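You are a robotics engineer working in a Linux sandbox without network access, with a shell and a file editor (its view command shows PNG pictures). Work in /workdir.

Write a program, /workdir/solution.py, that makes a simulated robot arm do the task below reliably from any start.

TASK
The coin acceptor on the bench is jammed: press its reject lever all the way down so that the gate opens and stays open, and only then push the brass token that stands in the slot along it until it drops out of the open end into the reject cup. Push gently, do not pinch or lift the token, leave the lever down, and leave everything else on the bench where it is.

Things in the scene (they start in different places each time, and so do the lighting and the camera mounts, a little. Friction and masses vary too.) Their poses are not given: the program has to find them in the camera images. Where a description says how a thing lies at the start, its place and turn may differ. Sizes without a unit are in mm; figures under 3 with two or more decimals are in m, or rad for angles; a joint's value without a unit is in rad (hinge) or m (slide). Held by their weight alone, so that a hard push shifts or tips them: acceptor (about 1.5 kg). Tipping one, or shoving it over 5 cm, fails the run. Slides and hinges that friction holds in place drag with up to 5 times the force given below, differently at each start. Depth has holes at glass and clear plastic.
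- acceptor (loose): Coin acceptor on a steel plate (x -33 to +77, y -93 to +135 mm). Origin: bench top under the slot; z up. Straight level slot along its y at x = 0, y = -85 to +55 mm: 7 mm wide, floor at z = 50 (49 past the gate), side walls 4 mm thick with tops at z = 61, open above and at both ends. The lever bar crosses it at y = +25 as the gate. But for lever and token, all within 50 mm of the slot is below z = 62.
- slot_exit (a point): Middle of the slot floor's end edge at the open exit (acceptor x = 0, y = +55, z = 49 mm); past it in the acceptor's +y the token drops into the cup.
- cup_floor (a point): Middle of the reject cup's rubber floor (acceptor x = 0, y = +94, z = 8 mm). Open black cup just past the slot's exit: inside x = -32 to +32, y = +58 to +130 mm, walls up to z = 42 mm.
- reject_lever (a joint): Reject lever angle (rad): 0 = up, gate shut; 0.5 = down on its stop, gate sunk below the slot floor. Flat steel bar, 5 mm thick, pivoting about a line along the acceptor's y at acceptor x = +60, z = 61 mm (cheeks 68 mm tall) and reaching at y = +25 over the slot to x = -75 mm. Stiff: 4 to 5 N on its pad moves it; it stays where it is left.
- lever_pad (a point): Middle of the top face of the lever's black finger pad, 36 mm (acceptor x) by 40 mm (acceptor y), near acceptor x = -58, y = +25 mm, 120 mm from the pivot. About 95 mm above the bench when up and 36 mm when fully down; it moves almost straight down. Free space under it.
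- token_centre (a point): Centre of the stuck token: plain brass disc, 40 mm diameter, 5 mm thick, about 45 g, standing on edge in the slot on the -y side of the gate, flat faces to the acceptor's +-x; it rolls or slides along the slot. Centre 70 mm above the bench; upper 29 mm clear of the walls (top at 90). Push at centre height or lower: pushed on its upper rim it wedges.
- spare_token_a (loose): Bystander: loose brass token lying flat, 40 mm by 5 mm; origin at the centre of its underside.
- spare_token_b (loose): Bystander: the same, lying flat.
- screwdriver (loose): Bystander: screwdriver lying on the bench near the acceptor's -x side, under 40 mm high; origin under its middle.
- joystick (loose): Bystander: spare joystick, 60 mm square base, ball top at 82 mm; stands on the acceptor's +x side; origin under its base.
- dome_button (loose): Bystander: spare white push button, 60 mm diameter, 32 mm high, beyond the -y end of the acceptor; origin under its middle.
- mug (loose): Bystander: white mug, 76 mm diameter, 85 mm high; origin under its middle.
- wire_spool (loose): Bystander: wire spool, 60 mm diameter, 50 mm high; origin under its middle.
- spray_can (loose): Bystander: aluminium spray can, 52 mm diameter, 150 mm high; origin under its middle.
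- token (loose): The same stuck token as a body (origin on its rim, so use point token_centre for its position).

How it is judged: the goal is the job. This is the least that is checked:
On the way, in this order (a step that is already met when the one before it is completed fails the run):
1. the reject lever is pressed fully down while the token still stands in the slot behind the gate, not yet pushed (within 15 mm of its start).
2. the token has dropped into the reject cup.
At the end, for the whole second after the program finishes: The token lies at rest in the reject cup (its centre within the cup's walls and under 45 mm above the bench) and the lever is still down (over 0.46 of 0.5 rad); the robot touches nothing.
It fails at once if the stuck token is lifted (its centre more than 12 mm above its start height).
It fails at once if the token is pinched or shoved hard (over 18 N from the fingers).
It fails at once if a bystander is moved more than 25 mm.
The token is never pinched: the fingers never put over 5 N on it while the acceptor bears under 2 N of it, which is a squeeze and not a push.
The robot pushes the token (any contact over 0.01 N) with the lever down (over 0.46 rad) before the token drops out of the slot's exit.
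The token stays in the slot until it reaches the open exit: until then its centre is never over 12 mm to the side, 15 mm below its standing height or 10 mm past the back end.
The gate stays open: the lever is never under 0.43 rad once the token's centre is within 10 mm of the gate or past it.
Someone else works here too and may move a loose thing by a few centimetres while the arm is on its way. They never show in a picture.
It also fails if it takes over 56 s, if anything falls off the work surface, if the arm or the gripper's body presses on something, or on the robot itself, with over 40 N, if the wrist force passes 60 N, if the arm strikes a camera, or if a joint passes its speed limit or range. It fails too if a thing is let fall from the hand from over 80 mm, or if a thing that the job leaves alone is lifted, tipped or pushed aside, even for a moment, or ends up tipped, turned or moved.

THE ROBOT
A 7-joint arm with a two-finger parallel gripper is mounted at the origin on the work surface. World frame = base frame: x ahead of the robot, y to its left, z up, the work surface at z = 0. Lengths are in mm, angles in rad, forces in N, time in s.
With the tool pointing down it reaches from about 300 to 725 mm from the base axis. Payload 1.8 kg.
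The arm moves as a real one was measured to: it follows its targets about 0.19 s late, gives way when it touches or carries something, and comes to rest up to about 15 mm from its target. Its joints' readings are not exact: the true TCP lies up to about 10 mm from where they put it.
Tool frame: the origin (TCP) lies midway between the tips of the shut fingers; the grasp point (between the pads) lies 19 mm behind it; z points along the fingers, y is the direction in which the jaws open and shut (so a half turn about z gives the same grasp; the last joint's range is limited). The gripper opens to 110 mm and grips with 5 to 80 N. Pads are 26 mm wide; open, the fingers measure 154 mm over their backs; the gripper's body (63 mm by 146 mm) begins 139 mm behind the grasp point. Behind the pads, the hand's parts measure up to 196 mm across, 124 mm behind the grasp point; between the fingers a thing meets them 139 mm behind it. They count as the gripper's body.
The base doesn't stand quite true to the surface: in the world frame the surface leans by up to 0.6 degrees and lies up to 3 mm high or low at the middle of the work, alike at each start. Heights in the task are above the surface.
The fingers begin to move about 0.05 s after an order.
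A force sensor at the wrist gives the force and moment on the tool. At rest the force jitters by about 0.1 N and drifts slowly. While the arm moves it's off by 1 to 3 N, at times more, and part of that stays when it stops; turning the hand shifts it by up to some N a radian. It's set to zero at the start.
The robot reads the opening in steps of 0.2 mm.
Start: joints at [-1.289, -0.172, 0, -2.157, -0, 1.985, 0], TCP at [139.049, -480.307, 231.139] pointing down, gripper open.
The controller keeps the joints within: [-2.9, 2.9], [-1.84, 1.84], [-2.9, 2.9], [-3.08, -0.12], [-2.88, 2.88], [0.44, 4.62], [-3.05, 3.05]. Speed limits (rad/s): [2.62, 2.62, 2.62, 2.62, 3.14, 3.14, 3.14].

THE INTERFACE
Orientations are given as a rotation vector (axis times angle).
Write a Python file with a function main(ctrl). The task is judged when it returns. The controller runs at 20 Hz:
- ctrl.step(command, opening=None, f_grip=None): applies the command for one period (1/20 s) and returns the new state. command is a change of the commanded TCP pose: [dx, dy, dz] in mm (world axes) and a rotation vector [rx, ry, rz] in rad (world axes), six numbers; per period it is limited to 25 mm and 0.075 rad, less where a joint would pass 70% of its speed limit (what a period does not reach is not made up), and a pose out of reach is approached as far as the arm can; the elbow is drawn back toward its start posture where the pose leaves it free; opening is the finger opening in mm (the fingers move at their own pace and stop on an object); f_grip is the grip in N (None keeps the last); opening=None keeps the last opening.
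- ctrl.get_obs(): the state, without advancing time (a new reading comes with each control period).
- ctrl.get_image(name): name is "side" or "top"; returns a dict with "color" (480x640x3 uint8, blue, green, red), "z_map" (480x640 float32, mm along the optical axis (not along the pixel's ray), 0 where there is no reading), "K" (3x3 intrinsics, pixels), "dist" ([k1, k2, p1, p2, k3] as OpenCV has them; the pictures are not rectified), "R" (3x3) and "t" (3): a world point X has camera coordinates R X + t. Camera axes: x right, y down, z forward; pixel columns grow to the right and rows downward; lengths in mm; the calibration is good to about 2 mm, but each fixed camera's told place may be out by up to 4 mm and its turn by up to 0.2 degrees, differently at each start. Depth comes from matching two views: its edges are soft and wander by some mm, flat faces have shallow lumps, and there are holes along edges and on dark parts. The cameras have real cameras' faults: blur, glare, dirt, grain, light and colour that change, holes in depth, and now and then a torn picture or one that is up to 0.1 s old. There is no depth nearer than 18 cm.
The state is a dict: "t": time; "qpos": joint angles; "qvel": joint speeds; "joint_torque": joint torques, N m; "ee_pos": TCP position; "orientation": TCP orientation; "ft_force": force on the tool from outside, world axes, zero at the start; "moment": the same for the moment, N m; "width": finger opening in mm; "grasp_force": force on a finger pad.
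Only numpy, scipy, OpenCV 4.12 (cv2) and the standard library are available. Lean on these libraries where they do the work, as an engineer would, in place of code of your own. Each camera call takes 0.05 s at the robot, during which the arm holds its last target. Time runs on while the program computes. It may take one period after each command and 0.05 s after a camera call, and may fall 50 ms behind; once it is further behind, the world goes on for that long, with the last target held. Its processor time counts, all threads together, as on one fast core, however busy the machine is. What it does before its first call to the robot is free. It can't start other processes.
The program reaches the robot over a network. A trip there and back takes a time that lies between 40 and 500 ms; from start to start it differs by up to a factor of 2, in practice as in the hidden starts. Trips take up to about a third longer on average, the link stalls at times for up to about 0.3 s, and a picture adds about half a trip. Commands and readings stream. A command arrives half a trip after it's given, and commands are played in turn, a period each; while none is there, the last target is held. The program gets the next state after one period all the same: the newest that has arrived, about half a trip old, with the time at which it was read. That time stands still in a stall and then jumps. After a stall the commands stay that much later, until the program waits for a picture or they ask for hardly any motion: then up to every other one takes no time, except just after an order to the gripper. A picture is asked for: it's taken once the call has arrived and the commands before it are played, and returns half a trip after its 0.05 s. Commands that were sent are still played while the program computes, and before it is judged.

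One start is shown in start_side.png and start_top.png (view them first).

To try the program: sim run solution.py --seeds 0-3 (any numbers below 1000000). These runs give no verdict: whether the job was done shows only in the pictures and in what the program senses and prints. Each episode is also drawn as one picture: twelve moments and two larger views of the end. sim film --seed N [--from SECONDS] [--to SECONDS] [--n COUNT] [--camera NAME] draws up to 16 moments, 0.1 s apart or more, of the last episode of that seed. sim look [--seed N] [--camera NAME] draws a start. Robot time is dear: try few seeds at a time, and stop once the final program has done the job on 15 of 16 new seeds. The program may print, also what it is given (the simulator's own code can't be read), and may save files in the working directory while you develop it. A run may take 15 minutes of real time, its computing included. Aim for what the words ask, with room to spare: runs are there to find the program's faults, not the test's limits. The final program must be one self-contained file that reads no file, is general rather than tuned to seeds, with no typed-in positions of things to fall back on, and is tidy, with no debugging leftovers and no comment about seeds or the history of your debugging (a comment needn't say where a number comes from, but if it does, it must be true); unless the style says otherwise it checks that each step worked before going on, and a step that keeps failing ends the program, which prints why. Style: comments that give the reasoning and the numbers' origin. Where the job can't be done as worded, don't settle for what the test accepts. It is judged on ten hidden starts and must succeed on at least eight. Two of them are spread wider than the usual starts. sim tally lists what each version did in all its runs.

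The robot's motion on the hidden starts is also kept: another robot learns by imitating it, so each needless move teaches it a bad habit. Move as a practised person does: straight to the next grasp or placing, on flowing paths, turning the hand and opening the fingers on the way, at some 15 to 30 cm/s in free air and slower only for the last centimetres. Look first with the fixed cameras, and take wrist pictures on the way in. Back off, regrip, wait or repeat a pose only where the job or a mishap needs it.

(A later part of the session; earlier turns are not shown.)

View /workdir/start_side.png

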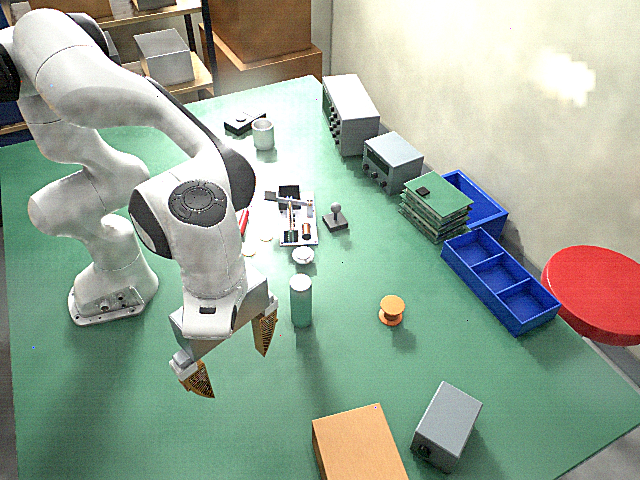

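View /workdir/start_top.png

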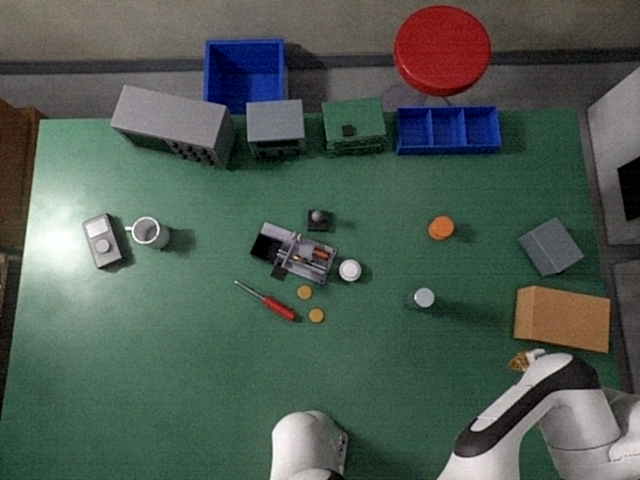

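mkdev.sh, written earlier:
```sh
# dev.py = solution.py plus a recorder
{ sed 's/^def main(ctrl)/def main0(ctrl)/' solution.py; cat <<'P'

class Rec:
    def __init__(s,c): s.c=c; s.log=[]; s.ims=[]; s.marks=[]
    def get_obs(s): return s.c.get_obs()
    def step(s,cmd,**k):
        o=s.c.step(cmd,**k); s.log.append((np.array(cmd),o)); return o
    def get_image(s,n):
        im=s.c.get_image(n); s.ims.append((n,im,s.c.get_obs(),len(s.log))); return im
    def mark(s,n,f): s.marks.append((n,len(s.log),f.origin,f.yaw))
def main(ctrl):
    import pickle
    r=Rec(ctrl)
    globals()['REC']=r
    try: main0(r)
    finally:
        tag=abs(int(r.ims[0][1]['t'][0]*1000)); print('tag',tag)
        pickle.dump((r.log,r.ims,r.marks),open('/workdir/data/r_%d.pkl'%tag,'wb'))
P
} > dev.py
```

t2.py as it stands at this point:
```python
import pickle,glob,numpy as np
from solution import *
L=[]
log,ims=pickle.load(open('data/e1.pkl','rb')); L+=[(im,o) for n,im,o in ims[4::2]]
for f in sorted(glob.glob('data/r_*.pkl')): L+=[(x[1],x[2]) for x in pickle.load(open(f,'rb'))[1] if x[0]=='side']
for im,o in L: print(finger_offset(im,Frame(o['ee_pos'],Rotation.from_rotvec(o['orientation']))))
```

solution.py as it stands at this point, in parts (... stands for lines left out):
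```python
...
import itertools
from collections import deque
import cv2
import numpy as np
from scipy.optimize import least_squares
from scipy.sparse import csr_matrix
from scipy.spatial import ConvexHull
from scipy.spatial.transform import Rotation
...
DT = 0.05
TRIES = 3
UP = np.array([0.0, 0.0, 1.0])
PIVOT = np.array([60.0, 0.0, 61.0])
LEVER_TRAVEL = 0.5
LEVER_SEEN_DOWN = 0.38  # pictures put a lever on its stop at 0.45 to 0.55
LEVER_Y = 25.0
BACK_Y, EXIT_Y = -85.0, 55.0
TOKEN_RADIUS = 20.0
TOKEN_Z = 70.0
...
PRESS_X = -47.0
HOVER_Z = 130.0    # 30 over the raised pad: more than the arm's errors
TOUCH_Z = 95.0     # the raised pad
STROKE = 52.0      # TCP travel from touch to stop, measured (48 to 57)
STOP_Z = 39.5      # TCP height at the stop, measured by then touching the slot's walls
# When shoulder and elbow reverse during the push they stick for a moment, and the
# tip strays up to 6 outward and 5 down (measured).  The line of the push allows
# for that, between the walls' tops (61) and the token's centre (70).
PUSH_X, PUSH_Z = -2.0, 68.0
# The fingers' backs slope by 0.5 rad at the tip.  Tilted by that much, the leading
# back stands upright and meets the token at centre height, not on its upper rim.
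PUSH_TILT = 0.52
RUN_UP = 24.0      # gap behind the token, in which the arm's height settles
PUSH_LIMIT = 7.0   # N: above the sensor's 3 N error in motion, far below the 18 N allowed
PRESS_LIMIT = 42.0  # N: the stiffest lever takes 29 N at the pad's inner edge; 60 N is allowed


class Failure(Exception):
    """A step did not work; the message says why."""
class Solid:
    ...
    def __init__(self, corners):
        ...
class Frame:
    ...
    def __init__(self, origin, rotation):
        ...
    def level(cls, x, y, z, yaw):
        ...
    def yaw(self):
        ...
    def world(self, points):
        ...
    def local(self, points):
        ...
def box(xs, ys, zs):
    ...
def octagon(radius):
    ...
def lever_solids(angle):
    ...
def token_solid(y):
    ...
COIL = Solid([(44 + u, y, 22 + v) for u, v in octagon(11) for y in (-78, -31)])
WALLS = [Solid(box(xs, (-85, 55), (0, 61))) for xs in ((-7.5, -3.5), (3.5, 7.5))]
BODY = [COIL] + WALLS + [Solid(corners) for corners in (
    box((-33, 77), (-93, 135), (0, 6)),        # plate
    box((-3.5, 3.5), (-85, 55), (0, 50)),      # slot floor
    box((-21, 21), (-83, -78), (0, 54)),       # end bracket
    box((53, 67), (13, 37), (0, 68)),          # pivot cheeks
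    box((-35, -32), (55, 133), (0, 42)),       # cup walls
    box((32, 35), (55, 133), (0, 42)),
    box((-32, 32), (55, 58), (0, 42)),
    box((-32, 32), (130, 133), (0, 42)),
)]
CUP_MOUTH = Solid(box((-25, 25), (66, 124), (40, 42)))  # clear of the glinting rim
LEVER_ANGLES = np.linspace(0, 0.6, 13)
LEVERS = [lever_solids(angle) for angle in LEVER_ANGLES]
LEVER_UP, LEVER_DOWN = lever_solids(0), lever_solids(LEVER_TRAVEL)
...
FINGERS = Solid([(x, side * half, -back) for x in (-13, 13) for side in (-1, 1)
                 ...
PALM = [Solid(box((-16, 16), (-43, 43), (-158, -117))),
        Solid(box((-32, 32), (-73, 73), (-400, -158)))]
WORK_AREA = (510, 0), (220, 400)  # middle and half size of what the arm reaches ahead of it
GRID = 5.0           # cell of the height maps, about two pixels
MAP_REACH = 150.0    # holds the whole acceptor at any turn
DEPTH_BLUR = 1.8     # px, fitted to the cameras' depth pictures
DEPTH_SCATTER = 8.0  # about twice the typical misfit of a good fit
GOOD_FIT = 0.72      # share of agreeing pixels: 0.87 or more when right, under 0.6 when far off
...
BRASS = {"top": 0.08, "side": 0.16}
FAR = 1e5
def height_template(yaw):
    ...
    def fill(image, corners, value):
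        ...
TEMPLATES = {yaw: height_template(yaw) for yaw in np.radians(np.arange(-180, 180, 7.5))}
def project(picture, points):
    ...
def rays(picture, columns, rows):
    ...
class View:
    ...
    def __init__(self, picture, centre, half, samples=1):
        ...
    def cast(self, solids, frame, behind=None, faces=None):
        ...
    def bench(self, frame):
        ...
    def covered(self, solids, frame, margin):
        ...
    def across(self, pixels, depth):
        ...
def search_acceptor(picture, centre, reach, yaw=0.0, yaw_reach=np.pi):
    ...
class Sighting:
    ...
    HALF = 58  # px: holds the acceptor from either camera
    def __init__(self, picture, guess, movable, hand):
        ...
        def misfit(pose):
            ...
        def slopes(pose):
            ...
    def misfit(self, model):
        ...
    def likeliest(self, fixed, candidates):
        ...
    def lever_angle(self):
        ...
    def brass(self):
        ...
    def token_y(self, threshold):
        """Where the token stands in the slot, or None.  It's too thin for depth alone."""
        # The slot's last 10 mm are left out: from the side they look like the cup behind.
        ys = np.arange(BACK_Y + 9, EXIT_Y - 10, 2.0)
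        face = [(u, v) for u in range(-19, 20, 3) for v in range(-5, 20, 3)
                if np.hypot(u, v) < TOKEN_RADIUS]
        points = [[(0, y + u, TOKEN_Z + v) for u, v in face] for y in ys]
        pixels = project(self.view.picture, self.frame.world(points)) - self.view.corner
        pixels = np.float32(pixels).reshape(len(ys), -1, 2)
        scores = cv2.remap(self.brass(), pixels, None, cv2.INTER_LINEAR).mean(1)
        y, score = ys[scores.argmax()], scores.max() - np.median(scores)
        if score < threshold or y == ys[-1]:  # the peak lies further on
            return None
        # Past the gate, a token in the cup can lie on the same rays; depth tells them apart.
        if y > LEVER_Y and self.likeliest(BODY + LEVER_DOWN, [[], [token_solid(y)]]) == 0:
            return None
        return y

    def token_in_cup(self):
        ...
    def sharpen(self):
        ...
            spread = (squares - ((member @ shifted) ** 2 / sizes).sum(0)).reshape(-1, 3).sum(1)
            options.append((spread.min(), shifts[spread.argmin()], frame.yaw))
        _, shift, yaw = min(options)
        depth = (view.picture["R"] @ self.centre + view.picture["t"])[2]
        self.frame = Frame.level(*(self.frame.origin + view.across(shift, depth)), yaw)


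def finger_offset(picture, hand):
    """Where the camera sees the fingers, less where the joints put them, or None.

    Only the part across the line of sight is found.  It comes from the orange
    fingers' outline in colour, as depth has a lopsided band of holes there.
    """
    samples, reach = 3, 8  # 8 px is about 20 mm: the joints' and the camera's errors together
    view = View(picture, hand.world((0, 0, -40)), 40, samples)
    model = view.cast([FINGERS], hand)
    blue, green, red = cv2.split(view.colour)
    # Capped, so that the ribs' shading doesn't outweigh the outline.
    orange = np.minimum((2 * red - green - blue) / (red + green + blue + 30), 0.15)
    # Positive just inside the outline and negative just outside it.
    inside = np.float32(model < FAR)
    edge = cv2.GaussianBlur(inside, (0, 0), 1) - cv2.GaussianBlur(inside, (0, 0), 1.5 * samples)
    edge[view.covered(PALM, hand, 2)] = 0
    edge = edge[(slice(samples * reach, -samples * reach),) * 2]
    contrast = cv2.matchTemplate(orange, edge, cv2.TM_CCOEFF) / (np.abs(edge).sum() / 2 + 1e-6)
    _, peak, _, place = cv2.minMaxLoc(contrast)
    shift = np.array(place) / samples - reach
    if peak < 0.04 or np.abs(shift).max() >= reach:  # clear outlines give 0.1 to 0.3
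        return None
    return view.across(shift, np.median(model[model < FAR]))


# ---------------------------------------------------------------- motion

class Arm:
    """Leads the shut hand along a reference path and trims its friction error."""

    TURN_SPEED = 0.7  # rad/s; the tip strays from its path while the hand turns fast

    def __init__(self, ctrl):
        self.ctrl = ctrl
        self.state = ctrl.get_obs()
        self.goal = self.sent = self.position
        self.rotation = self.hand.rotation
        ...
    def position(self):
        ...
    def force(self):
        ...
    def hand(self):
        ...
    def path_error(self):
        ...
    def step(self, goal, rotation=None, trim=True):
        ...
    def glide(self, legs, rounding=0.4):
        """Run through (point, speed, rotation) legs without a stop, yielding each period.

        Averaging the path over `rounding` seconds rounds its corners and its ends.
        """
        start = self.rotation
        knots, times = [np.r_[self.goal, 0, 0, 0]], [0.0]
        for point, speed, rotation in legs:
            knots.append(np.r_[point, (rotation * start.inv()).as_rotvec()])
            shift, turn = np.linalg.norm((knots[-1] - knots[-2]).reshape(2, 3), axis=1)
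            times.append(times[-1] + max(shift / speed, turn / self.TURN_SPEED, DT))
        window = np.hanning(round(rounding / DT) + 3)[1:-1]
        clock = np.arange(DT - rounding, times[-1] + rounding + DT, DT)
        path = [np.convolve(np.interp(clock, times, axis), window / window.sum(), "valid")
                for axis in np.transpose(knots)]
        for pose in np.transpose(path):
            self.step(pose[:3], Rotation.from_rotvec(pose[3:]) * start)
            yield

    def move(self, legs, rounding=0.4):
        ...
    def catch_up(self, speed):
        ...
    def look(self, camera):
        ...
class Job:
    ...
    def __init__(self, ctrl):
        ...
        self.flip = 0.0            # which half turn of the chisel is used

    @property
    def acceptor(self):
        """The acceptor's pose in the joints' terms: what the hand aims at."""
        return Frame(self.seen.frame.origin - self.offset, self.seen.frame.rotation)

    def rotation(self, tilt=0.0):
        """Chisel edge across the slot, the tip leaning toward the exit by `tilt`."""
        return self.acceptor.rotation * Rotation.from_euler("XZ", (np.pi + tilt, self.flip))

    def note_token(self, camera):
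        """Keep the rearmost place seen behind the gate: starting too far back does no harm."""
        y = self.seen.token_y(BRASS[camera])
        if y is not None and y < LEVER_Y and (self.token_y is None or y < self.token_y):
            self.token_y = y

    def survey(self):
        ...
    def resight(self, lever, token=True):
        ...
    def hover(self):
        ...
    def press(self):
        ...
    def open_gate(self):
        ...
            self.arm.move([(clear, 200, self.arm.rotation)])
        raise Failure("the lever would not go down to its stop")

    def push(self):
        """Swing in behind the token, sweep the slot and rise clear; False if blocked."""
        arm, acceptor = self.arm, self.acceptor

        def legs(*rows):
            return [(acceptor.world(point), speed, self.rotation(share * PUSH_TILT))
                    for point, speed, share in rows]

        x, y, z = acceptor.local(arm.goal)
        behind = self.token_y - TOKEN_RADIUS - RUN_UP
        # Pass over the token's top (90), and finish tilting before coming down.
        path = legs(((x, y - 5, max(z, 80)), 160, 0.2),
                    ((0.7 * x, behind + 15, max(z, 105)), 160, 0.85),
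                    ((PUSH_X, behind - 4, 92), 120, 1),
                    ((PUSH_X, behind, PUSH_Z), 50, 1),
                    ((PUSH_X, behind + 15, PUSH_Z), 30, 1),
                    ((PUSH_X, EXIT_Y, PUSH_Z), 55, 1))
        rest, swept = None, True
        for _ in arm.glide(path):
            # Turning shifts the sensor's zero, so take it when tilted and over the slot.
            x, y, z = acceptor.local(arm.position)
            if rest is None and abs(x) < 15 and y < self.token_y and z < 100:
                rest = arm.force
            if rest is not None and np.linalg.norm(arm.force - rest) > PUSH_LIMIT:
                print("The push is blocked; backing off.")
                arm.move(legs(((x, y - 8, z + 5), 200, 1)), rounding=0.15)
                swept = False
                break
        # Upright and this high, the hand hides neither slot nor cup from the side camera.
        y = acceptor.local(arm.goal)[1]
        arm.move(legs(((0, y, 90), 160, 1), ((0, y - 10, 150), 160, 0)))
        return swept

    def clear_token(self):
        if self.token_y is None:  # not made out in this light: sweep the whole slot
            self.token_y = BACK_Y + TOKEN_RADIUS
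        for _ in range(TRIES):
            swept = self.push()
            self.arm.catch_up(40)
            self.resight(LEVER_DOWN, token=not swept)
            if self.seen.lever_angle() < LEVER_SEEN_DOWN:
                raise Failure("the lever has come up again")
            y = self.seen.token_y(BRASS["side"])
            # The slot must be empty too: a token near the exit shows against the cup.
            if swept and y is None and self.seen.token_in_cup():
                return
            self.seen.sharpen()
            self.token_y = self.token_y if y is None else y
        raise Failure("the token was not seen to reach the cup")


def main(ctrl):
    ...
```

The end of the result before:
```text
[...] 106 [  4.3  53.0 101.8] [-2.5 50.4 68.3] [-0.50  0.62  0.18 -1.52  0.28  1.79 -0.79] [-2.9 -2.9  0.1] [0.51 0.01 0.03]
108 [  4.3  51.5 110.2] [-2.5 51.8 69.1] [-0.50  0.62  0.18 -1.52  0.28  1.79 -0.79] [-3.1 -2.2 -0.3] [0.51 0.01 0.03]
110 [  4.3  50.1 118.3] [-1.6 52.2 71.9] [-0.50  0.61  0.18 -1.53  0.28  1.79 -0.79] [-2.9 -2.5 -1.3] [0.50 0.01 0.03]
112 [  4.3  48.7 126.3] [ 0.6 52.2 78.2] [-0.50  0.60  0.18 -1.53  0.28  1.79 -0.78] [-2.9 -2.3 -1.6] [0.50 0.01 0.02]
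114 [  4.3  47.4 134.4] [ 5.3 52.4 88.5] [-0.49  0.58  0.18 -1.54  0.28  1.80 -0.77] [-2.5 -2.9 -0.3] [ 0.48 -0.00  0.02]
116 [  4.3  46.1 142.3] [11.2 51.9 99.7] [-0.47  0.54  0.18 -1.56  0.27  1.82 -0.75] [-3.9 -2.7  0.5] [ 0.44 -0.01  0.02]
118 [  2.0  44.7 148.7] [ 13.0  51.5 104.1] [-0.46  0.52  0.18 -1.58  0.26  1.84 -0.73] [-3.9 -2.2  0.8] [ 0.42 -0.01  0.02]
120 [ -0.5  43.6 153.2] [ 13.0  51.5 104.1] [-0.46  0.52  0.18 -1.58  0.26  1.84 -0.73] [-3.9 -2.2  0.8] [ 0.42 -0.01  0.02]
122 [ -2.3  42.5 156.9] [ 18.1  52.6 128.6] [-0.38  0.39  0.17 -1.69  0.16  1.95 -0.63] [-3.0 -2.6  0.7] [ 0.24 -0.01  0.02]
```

```bash
cd /workdir; python3 - <<'E'
s=open('solution.py').read()
def rep(a,b):
    global s
    assert a in s,a
    s=s.replace(a,b)
a=s.index("def finger_offset"); b=s.index("# ---------------------------------------------------------------- motion")
s=s[:a]+'''def finger_offset(picture, hand):
    """Where the camera sees the fingers, less where the joints put them, or None.

    Only the part across the line of sight is found, from the fingers' outline.
    Colour shows that best; depth, with its ragged holes, serves under glare.
    """
    samples, reach = 3, 8  # 8 px is about 20 mm: the joints' and the camera's errors together
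    view = View(picture, hand.world((0, 0, -40)), 40, samples)
    model = view.cast([FINGERS], hand)
    distance = np.median(model[model < FAR])
    # Positive just inside the outline and negative just outside it.
    inside = np.float32(model < FAR)
    edge = cv2.GaussianBlur(inside, (0, 0), 1) - cv2.GaussianBlur(inside, (0, 0), 1.5 * samples)
    edge[view.covered(PALM, hand, 2)] = 0
    edge = edge[(slice(samples * reach, -samples * reach),) * 2]

    blue, green, red = cv2.split(view.colour)
    # Capped, so that the ribs' shading doesn't outweigh the outline.
    orange = np.minimum((2 * red - green - blue) / (red + green + blue + 30), 0.15)
    near = np.float32((view.depth > 0) & (view.depth < distance + 100))
    near = cv2.resize(near, model.shape, interpolation=cv2.INTER_LINEAR)
    for cue, least in ((orange, 0.04), (near, 0.15)):
        contrast = cv2.matchTemplate(cue, edge, cv2.TM_CCOEFF) / (np.abs(edge).sum() / 2 + 1e-6)
        _, peak, _, place = cv2.minMaxLoc(contrast)
        shift = np.array(place) / samples - reach
        if peak > least and np.abs(shift).max() < reach:
            return view.across(shift, distance)
    return None


'''+s[b:]
rep('''class Arm:
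''','''def elbow_bend(point, rotation):
    """How far from straight the elbow is, roughly, with the TCP at this pose.

    Uses the Franka arm's published lengths: shoulder 333 high, upper arm 327,
    forearm 393, and the wrist 88 beside the tool's axis, here 348 behind the TCP.
    """
    tool = rotation.apply(UP)
    reach = point - 348 * tool - 333 * UP
    beside = reach - (reach @ tool) * tool
    span = np.linalg.norm(reach - 88 * beside / np.linalg.norm(beside))
    return np.arccos(np.clip((span ** 2 - 327 ** 2 - 393 ** 2) / (2 * 327 * 393), -1, 1))


class Arm:
''')
rep("    TURN_SPEED = 0.7  # rad/s; the tip strays from its path while the hand turns fast\n","""    # The joints lag unequally, so the tip strays from its path when these are fast.
    TURN_SPEED, ELBOW_SPEED = 0.7, 0.45  # rad/s
""")
rep('''        for point, speed, rotation in legs:
            knots''','''        bends = [elbow_bend(self.goal, start)]
        for point, speed, rotation in legs:
            bends.append(elbow_bend(point, rotation))
            knots''')
rep('''            times.append(times[-1] + max(shift / speed, turn / self.TURN_SPEED, DT))''','''            times.append(times[-1] + max(shift / speed, turn / self.TURN_SPEED,
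                                         abs(bends[-1] - bends[-2]) / self.ELBOW_SPEED, DT))''')
rep('''    def rotation(self, tilt=0.0):
        """Chisel edge across the slot, the tip leaning toward the exit by `tilt`."""
        return self.acceptor.rotation * Rotation.from_euler("XZ", (np.pi + tilt, self.flip))
''','''    def rotation(self, tilt=0.0, swivel=0.0):
        """Chisel edge level and across the slot, the tip leaning toward the exit by `tilt`."""
        angles = swivel, np.pi + tilt, self.flip
        return self.acceptor.rotation * Rotation.from_euler("ZXZ", angles)

    def choose_swivel(self, ends):
        """The least turn about the vertical that keeps the elbow comfortable at these points.

        The tilt puts the wrist 170 behind the tip, which can stretch the arm nearly
        straight or fold it up.  Swivelled by 0.6 rad, the chisel still spans 21 mm.
        """
        def strain(swivel):
            bends = [elbow_bend(end, self.rotation(PUSH_TILT, swivel)) for end in ends]
            return max(ELBOW_COMFORT[0] - min(bends), max(bends) - ELBOW_COMFORT[1], 0)

        return min(np.linspace(-0.6, 0.6, 25), key=lambda swivel: (strain(swivel), abs(swivel)))
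''')
rep('''
        def legs(*rows):
            return [(acceptor.world(point), speed, self.rotation(share * PUSH_TILT))
                    for point, speed, share in rows]

        x, y, z = acceptor.local(arm.goal)
        behind = self.token_y - TOKEN_RADIUS - RUN_UP
''','''        behind = self.token_y - TOKEN_RADIUS - RUN_UP
        swivel = self.choose_swivel(acceptor.world([(0, behind, PUSH_Z), (0, EXIT_Y, PUSH_Z)]))

        def legs(*rows):
            """From rows of (point on the acceptor, speed, share of the pushing posture)."""
            return [(acceptor.world(point), speed, self.rotation(share * PUSH_TILT, share * swivel))
                    for point, speed, share in rows]

        x, y, z = acceptor.local(arm.goal)
''')
rep("RUN_UP = 24.0","ELBOW_COMFORT = 1.15, 2.3  # rad of bend, well inside straight (0) and its limit (2.6)\nRUN_UP = 24.0")
a=s.index("    def clear_token"); b=s.index("def main")
s=s[:a]+'''    def token_dropped(self):
        """Look whether the slot is empty and the token in the cup; else note where it is."""
        for _ in range(2):  # a second picture costs less than a needless second push
            self.resight(LEVER_DOWN, token=False)
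            y = self.seen.token_y(BRASS["side"])
            if y is None and self.seen.token_in_cup():
                return True
        self.seen.sharpen()
        # A place seen only faintly could be a colour fringe, so never start further on.
        self.token_y = self.token_y if y is None else min(y, self.token_y)
        return False

    def clear_token(self):
        if self.token_y is None:  # not made out in this light: sweep the whole slot
            self.token_y = BACK_Y + TOKEN_RADIUS
        for _ in range(TRIES):
            swept = self.push()
            self.arm.catch_up(40)
            dropped = self.token_dropped()
            if self.seen.lever_angle() < LEVER_SEEN_DOWN:
                raise Failure("the lever has come up again")
            if swept and dropped:
                return
        raise Failure("the token was not seen to reach the cup")


'''+s[b:]
open('solution.py','w').write(s)
E
cat > t8.py <<'E'
import pickle,glob,numpy as np,cv2,inspect
import solution
from solution import *
np.set_printoptions(suppress=True,precision=2,linewidth=200)
H=lambda o:Frame(o['ee_pos'],Rotation.from_rotvec(o['orientation']))
src=inspect.getsource(finger_offset).replace("        if peak > least and np.abs(shift).max() < reach:\n            return view.across(shift, distance)","        out.append(np.r_[shift,peak])").replace("return None","return np.array(out)").replace("    for cue","    out=[]\n    for cue")
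exec(src,solution.__dict__); D=[]
for f in sorted(glob.glob('data/r_*.pkl')+glob.glob('old[246]/r_*.pkl')):
    log,ims,marks=pickle.load(open(f,'rb')); r=solution.finger_offset(ims[1][1],H(ims[1][2])); D.append(r[1,:2]-r[0,:2])
    e=[elbow_bend(o['ee_pos'],H(o).rotation)+.467+o['qpos'][3] for c,o in log[::10]]
    print(f,r.ravel(),'bend err %.2f %.2f'%(min(e),max(e)),'q4',np.array([min(o['qpos'][3] for c,o in log),max(o['qpos'][3] for c,o in log)]))
print(np.mean(D,0),np.std(D,0))
log,ims,marks=pickle.load(open('data/r_47135.pkl','rb')); A=Frame.level(*marks[0][2],marks[0][3]); s=Sighting(ims[3][1],A,LEVER_DOWN,H(ims[3][2])); print(s.agreement,[s.token_y(t) for t in(.08,.1,.12,.14,.16)])
view=s.view; mouth = view.covered([CUP_MOUTH], s.frame, 0) & ~view.covered(WALLS, s.frame, 2)&~s.hidden
red=view.colour[...,2]-np.median(view.colour[mouth,2]); print(np.percentile(np.abs(red[mouth]),70),cv2.GaussianBlur(np.float32(red*mouth),(0,0),1.2).max())
class J(Job):
    def __init__(s,f): s.f=f; s.flip=0
    acceptor=property(lambda s:s.f)
for p in [(612,-139,0,.32),(640,-150,0,.6),(680,-150,0,.6),(680,150,0,.6),(600,-60,0,-.13),(560,0,0,.3),(420,100,0,-.6),(400,0,0,-.6),(450,200,0,.25)]:
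    j=J(Frame.level(*p)); ends=j.f.world([(0,-88,68),(0,55,68)]); w=j.choose_swivel(ends); print(p,round(w,2),[round(elbow_bend(e,j.rotation(.52,x)),2) for x in (0,w) for e in ends],'vertical',round(elbow_bend(ends[0],j.rotation()),2))
E
python3 t8.py
```

```text
data/r_44437.pkl [-2.   -0.67  0.03 -1.67 -6.67  0.6 ] bend err 0.00 0.00 q4 [-2.46 -2.11]
data/r_4632.pkl [-2.33 -2.67  0.16 -2.33 -3.67  0.71] bend err 0.00 0.02 q4 [-2.3  -0.66]
data/r_47135.pkl [-1.33 -0.67  0.32 -0.67 -1.67  0.6 ] bend err 0.00 0.04 q4 [-2.42 -1.64]
old2/r_16950.pkl [-1.    2.33  0.26 -1.33 -0.67  0.72] bend err 0.00 0.03 q4 [-2.63 -1.86]
old2/r_1806.pkl [-1.33 -1.33  0.19 -1.67 -2.67  0.77] bend err 0.00 0.05 q4 [-2.46 -2.07]
old2/r_69675.pkl [-1.    1.67  0.15 -1.33  0.    0.55] bend err 0.00 0.03 q4 [-2.49 -1.92]
old2/r_76727.pkl [-3.    0.67  0.1  -3.33 -2.67  0.64] bend err 0.00 0.05 q4 [-2.52 -2.09]
old4/r_16950.pkl [-1.    2.33  0.26 -1.67 -0.67  0.6 ] bend err 0.00 0.03 q4 [-2.63 -1.9 ]
old4/r_5076.pkl [-2.   -0.67  0.12 -3.   -5.    0.53] bend err 0.00 0.04 q4 [-2.51 -2.15]
old4/r_64668.pkl [-1.33  0.    0.27 -1.   -4.33  0.64] bend err 0.00 0.04 q4 [-2.54 -2.14]
old4/r_6701.pkl [-1.    2.    0.17 -1.67  0.    0.64] bend err 0.00 0.05 q4 [-2.72 -2.16]
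old4/r_80052.pkl [-3.33  0.33  0.21 -4.   -8.    0.54] bend err 0.00 0.05 q4 [-2.55 -1.98]
old6/r_20243.pkl [-3.33 -1.33  0.09 -3.   -3.67  0.74] bend err 0.00 0.02 q4 [-2.41 -1.67]
old6/r_38029.pkl [-3.33  0.67  0.22 -3.   -2.33  0.62] bend err 0.00 0.04 q4 [-2.52 -1.66]
old6/r_44042.pkl [-2.67  0.33  0.16 -2.    0.    0.57] bend err 0.00 0.06 q4 [-2.51 -2.01]
old6/r_57789.pkl [-1.67 -1.67  0.08 -0.67 -1.33  0.52] bend err 0.00 0.04 q4 [-2.53 -2.16]
old6/r_59356.pkl [-2.33  1.33  0.16 -2.33 -0.67  0.64] bend err 0.00 0.02 q4 [-2.54 -1.85]
old6/r_68108.pkl [-2.67 -1.67  0.23 -3.33 -3.33  0.63] bend err 0.00 0.04 q4 [-2.44 -2.13]
old6/r_80101.pkl [-1.33  1.    0.14 -2.33 -7.33  0.56] bend err 0.00 0.03 q4 [-2.37 -1.74]
old6/r_8938.pkl [-4.    0.    0.27 -5.   -8.    0.63] bend err 0.00 0.04 q4 [-2.5  -1.94]
[-0.17 -3.23] [0.59 2.53]
0.9770023790642347 [None, None, None, None, None]
31.0 154.63264
(612, -139, 0, 0.32) -0.6 [np.float64(0.22), np.float64(1.1), np.float64(1.06), np.float64(1.55)] vertical 1.2
(640, -150, 0, 0.6) -0.6 [np.float64(0.0), np.float64(0.74), np.float64(0.3), np.float64(1.25)] vertical 0.94
(680, -150, 0, 0.6) 0.0 [np.float64(0.0), np.float64(0.35), np.float64(0.0), np.float64(0.35)] vertical 0.67
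(680, 150, 0, 0.6) -0.6 [np.float64(0.0), np.float64(0.78), np.float64(0.9), np.float64(1.36)] vertical 0.89
(600, -60, 0, -0.13) 0.0 [np.float64(1.34), np.float64(1.52), np.float64(1.34), np.float64(1.52)] vertical 1.51
(560, 0, 0, 0.3) 0.0 [np.float64(1.16), np.float64(1.52), np.float64(1.16), np.float64(1.52)] vertical 1.57
(420, 100, 0, -0.6) 0.55 [np.float64(2.58), np.float64(2.4), np.float64(2.28), np.float64(2.12)] vertical 2.32
(400, 0, 0, -0.6) 0.35 [np.float64(2.46), np.float64(2.42), np.float64(2.27), np.float64(2.23)] vertical 2.36
(450, 200, 0, 0.25) 0.0 [np.float64(1.86), np.float64(1.97), np.float64(1.86), np.float64(1.97)] vertical 1.96
```

```bash
cd /workdir; python3 - <<'E'
s=open('solution.py').read()
def rep(a,b):
    global s
    assert a in s,a
    s=s.replace(a,b)
a=s.index("    def rotation(self, tilt"); b=s.index("    def note_token")
s=s[:a]+'''    def rotation(self, tilt=0.0, lean=0.0):
        """Chisel edge across the slot, the tip pointing toward the exit by `tilt`.

        `lean`, from -1 to 1, carries the wrist sideways by a swivel and a roll, neither
        of which tips the pushing face.  At full lean the chisel still spans 23 mm, and
        its edge is 1.5 lower over the outer wall.
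        """
        swivel = Rotation.from_euler("ZY", (0.45 * lean, 0.2 * lean))
        return self.acceptor.rotation * swivel * Rotation.from_euler("XZ", (np.pi + tilt, self.flip))

    def choose_posture(self, ends):
        """Tilt and lean for a push between these points that keep the elbow comfortable.

        The tilt puts the wrist 170 behind the tip, which can stretch the arm straight
        or fold it up.  Leaning is nearly free.  Less tilt is a last resort at the edge
        of the reach: 0.2 rad less meets the token 4 above its centre.
        """
        def cost(posture):
            tilt, lean = posture
            bends = [elbow_bend(end, self.rotation(tilt, lean)) for end in ends]
            strain = max(ELBOW_COMFORT[0] - min(bends), max(bends) - ELBOW_COMFORT[1], 0)
            return strain + 0.05 * abs(lean) + 1.5 * (PUSH_TILT - tilt)

        return min(itertools.product((PUSH_TILT, PUSH_TILT - 0.2), np.linspace(-1, 1, 21)), key=cost)

'''+s[b:]
rep("swivel = self.choose_swivel(","tilt, lean = self.choose_posture(")
rep("self.rotation(share * PUSH_TILT, share * swivel)","self.rotation(share * tilt, share * lean)")
rep('''        x, y, z = acceptor.local(arm.goal)
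''','''        x, y, z = acceptor.local(arm.goal)
        level = PUSH_Z + 1.5 * abs(lean)
''')
for k in ("behind, ","behind + 15, ","EXIT_Y, "): rep("((PUSH_X, "+k+"PUSH_Z)","((PUSH_X, "+k+"level)")
rep("ELBOW_COMFORT = 1.15, 2.3","ELBOW_COMFORT = 1.1, 2.35")
rep('''    near = np.float32((view.depth > 0) & (view.depth < distance + 100))
''','''    # The holes lie astride the outline, so they count as partly finger.
    near = np.float32(np.where(view.depth > 0, view.depth < distance + 100, 0.35))
''')
rep("    for cue, least in ((orange, 0.04), (near, 0.15)):","    # Contrasts seen: 0.08 to 0.3 in colour (0.03 under glare), about 0.5 in depth.\n    for cue, least in ((orange, 0.02), (near, 0.15)):")
open('solution.py','w').write(s)
t=open('t8.py').read()
t=t[:t.index("    j=J(")]+"    j=J(Frame.level(*p)); ends=j.f.world([(0,-88,68),(0,55,68)]); w=j.choose_posture(ends); print(p,np.round(w,2),np.array([elbow_bend(e,j.rotation(*w)) for e in ends]))\n"
open('t8.py','w').write(t)
E
python3 t8.py | cut -c1-80
sh mkdev.sh; cat >> dev.py <<'E'
_press,_push,_cp=Job.press,Job.push,Job.choose_posture
def press(s): REC.mark('press',s.acceptor); return _press(s)
def push(s):
    REC.mark('push',s.acceptor); r=_push(s); REC.mark('out',s.acceptor); print('push',r,s.token_y,s.acceptor.origin.round(),round(s.acceptor.yaw,2)); return r
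def cp(s,e): r=_cp(s,e); print('posture',r); return r
Job.press,Job.push,Job.choose_posture=press,push,cp
E
cat > st.py <<'E'
import pickle,sys,glob,numpy as np
from solution import Frame
np.set_printoptions(suppress=True,precision=1,linewidth=200,floatmode='fixed')
for f in sorted(glob.glob('data/r_*.pkl')):
    log,ims,marks=pickle.load(open(f,'rb')); M={n:(k,Frame.level(*p,y)) for n,k,p,y in marks[::-1]}
    if 'out' not in M: print(f,'no push'); continue
    k,F=M['push']; P=np.array([F.local(o['ee_pos']) for c,o in log[k:M['out'][0]]]); Fo=np.array([o['ft_force']@F.axes for c,o in log[k:M['out'][0]]])
    i0=P[:,1].argmin(); i=i0+np.argmax(P[i0:,1]>P[i0,1]+22); j=i+np.argmax(P[i:,1]>42); Q=P[i:j]
    print(f,'x',Q[:,0].min().round(1),Q[:,0].max().round(1),'z',Q[:,2].min().round(1),Q[:,2].max().round(1),'dF',np.ptp(Fo[i:j],axis=0),'ymax',P[:,1].max().round(1))
    if len(sys.argv)>1: print(P[:i+4:4].T)
E
mkdir -p old7; mv data/r_* old7; sim run dev.py --seeds 205,209,215,9 | grep -v -e drawn -e printed; python3 st.py 1
```

```text
data/r_44437.pkl [-2.   -0.67  0.03 -1.67 -2.33  0.42] bend err 0.00 0.00 q4 [-2
data/r_4632.pkl [-2.33 -2.67  0.16 -2.33 -3.67  0.49] bend err 0.00 0.02 q4 [-2.
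data/r_47135.pkl [-1.33 -0.67  0.32 -0.67 -1.67  0.43] bend err 0.00 0.04 q4 [-2
old2/r_16950.pkl [-1.    2.33  0.26 -1.33 -0.67  0.52] bend err 0.00 0.03 q4 [-2
old2/r_1806.pkl [-1.33 -1.33  0.19 -2.   -2.67  0.53] bend err 0.00 0.05 q4 [-2.
old2/r_69675.pkl [-1.    1.67  0.15 -1.33  0.33  0.39] bend err 0.00 0.03 q4 [-2
old2/r_76727.pkl [-3.    0.67  0.1  -3.33 -2.67  0.43] bend err 0.00 0.05 q4 [-2
old4/r_16950.pkl [-1.    2.33  0.26 -1.67 -0.67  0.42] bend err 0.00 0.03 q4 [-2
old4/r_5076.pkl [-2.   -0.67  0.12 -4.33  0.    0.39] bend err 0.00 0.04 q4 [-2.
old4/r_64668.pkl [-1.33  0.    0.27 -1.   -4.    0.46] bend err 0.00 0.04 q4 [-2
old4/r_6701.pkl [-1.    2.    0.17 -1.67  0.    0.43] bend err 0.00 0.05 q4 [-2.
old4/r_80052.pkl [-3.33  0.33  0.21 -3.67 -7.    0.35] bend err 0.00 0.05 q4 [-2
old6/r_20243.pkl [-3.33 -1.33  0.09 -3.   -3.67  0.48] bend err 0.00 0.02 q4 [-2
old6/r_38029.pkl [-3.33  0.67  0.22 -3.   -2.33  0.4 ] bend err 0.00 0.04 q4 [-2
old6/r_44042.pkl [-2.67  0.33  0.16 -1.67  0.    0.45] bend err 0.00 0.06 q4 [-2
old6/r_57789.pkl [-1.67 -1.67  0.08 -1.   -1.67  0.37] bend err 0.00 0.04 q4 [-2
old6/r_59356.pkl [-2.33  1.33  0.16 -2.33  0.    0.44] bend err 0.00 0.02 q4 [-2
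old6/r_68108.pkl [-2.67 -1.67  0.23 -3.67 -3.    0.48] bend err 0.00 0.04 q4 [-2
old6/r_80101.pkl [-1.33  1.    0.14 -2.33 -7.33  0.36] bend err 0.00 0.03 q4 [-2
old6/r_8938.pkl [-4.    0.    0.27 -5.   -8.    0.4 ] bend err 0.00 0.04 q4 [-2.
[-0.25 -2.65] [0.75 2.48]
0.9770023790642347 [None, None, None, None, None]
31.0 154.63264
(612, -139, 0, 0.32) [ 0.52 -0.9 ] [1.15 1.62]
(640, -150, 0, 0.6) [ 0.32 -1.  ] [0.95 1.54]
(680, -150, 0, 0.6) [ 0.32 -1.  ] [0.7  1.39]
(680, 150, 0, 0.6) [ 0.52 -1.  ] [1.09 1.5 ]
(600, -60, 0, -0.13) [0.52 0.  ] [1.34 1.52]
(560, 0, 0, 0.3) [0.52 0.  ] [1.16 1.52]
(420, 100, 0, -0.6) [0.52 0.6 ] [2.32 2.16]
(400, 0, 0, -0.6) [0.52 0.3 ] [2.33 2.3 ]
(450, 200, 0, 0.25) [0.52 0.  ] [1.86 1.97]
seed 205: ran (32.65 s, 1.51 s of it while the program computed)
  peaks (forces smoothed over 0.04 s; joint_speed as a share of its limit): {'wrist_N': 21.51, 'joint_speed': 0.33}
    posture (0.52, np.float64(0.0))
    push True -50.0 [588.  12.   3.] -0.27
    posture (0.52, np.float64(0.0))
    push True -50.0 [587.  11.   2.] -0.26
    posture (0.52, np.float64(0.0))
    push True -50.0 [585.  12.   1.] -0.24
    Stopped: the token was not seen to reach the cup
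    tag 44437
seed 209: ran (16.68 s, 0.94 s of it while the program computed)
  peaks (forces smoothed over 0.04 s; joint_speed as a share of its limit): {'wrist_N': 28.28, 'joint_speed': 0.43}
    posture (0.52, np.float64(0.0))
    push True -22.0 [644.  50.   3.] -0.44
    Done: the lever is down and the token is in the cup.
    tag 47135
seed 215: ran (16.82 s, 0.92 s of it while the program computed)
  peaks (forces smoothed over 0.04 s; joint_speed as a share of its limit): {'wrist_N': 22.85, 'joint_speed': 0.23}
    posture (0.52, np.float64(-0.9))
    push True -44.0 [ 614. -146.    4.] 0.32
    Done: the lever is down and the token is in the cup.
    tag 4632
seed 9: ran (15.72 s, 0.63 s of it while the program computed)
  peaks (forces smoothed over 0.04 s; joint_speed as a share of its limit): {'wrist_N': 20.42, 'joint_speed': 0.21}
    posture (0.52, np.float64(0.0))
    push True -6.0 [535. -92.   3.] 0.24
    Done: the lever is down and the token is in the cup.
    tag 20243
4 run
data/r_20243.pkl x -2.1 2.6 z 62.1 69.5 dF [1.7 2.0 2.0] ymax 51.8
[[-41.6 -41.7 -44.0 -47.8 -48.4 -49.1 -47.0 -39.3 -31.1 -20.6  -8.4  -0.7   0.4   0.3   1.6   2.6   2.6]
 [ 24.4  24.4  22.7  17.2   5.1  -6.3 -15.6 -25.8 -36.2 -46.0 -52.5 -54.8 -51.1 -47.1 -43.8 -39.3 -31.6]
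 [ 43.7  43.7  44.9  60.8  80.7  90.9  94.6  99.6 101.9  98.1  90.9  81.5  73.2  68.8  68.6  66.4  62.3]]
data/r_44437.pkl x -5.2 2.2 z 66.2 69.3 dF [1.6 1.5 1.5] ymax 59.6
[[ -37.2  -37.3  -35.9  -31.9  -26.2  -24.2  -24.7  -27.8  -21.8   -9.2   -7.1   -9.1   -6.6   -3.8]
 [  46.3   46.5   45.5   44.0   17.7  -17.4  -52.9  -80.5  -99.6 -106.4 -104.0  -98.4  -88.3  -80.7]
 [  44.5   44.5   46.4   59.1   77.1   84.6   89.4   92.7   97.1   88.9   75.2   68.3   66.9   68.6]]
data/r_4632.pkl x -3.2 5.0 z 63.6 70.5 dF [1.7 2.7 2.4] ymax 54.8
[[-44.0 -43.8 -45.1 -47.2 -49.0 -52.0 -50.5 -46.6 -37.0 -18.7  -9.1  -8.1  -5.4   1.8   6.0   4.3]
 [ 26.2  26.5  24.7  22.4   4.7 -18.3 -40.3 -64.5 -84.7 -93.9 -95.0 -91.5 -87.4 -82.0 -77.5 -71.4]
 [ 45.5  45.5  46.3  57.7  78.5  92.0  97.3 100.6  99.6  90.9  78.4  70.2  67.9  69.6  68.2  63.6]]
data/r_47135.pkl x -3.4 -0.4 z 67.4 69.5 dF [1.5 2.1 1.3] ymax 62.8
[[-43.7 -43.9 -44.1 -43.2 -35.9 -27.2 -16.6  -8.2  -4.1  -5.0  -7.3  -5.9  -2.9  -0.6]
 [ 24.2  24.5  25.7  26.8  10.5 -28.6 -55.6 -69.2 -72.3 -69.9 -66.3 -59.5 -52.9 -45.6]
 [ 45.3  45.3  46.8  60.8  79.1  93.3  96.1  93.1  84.9  75.5  68.7  66.8  68.1  69.1]]
```

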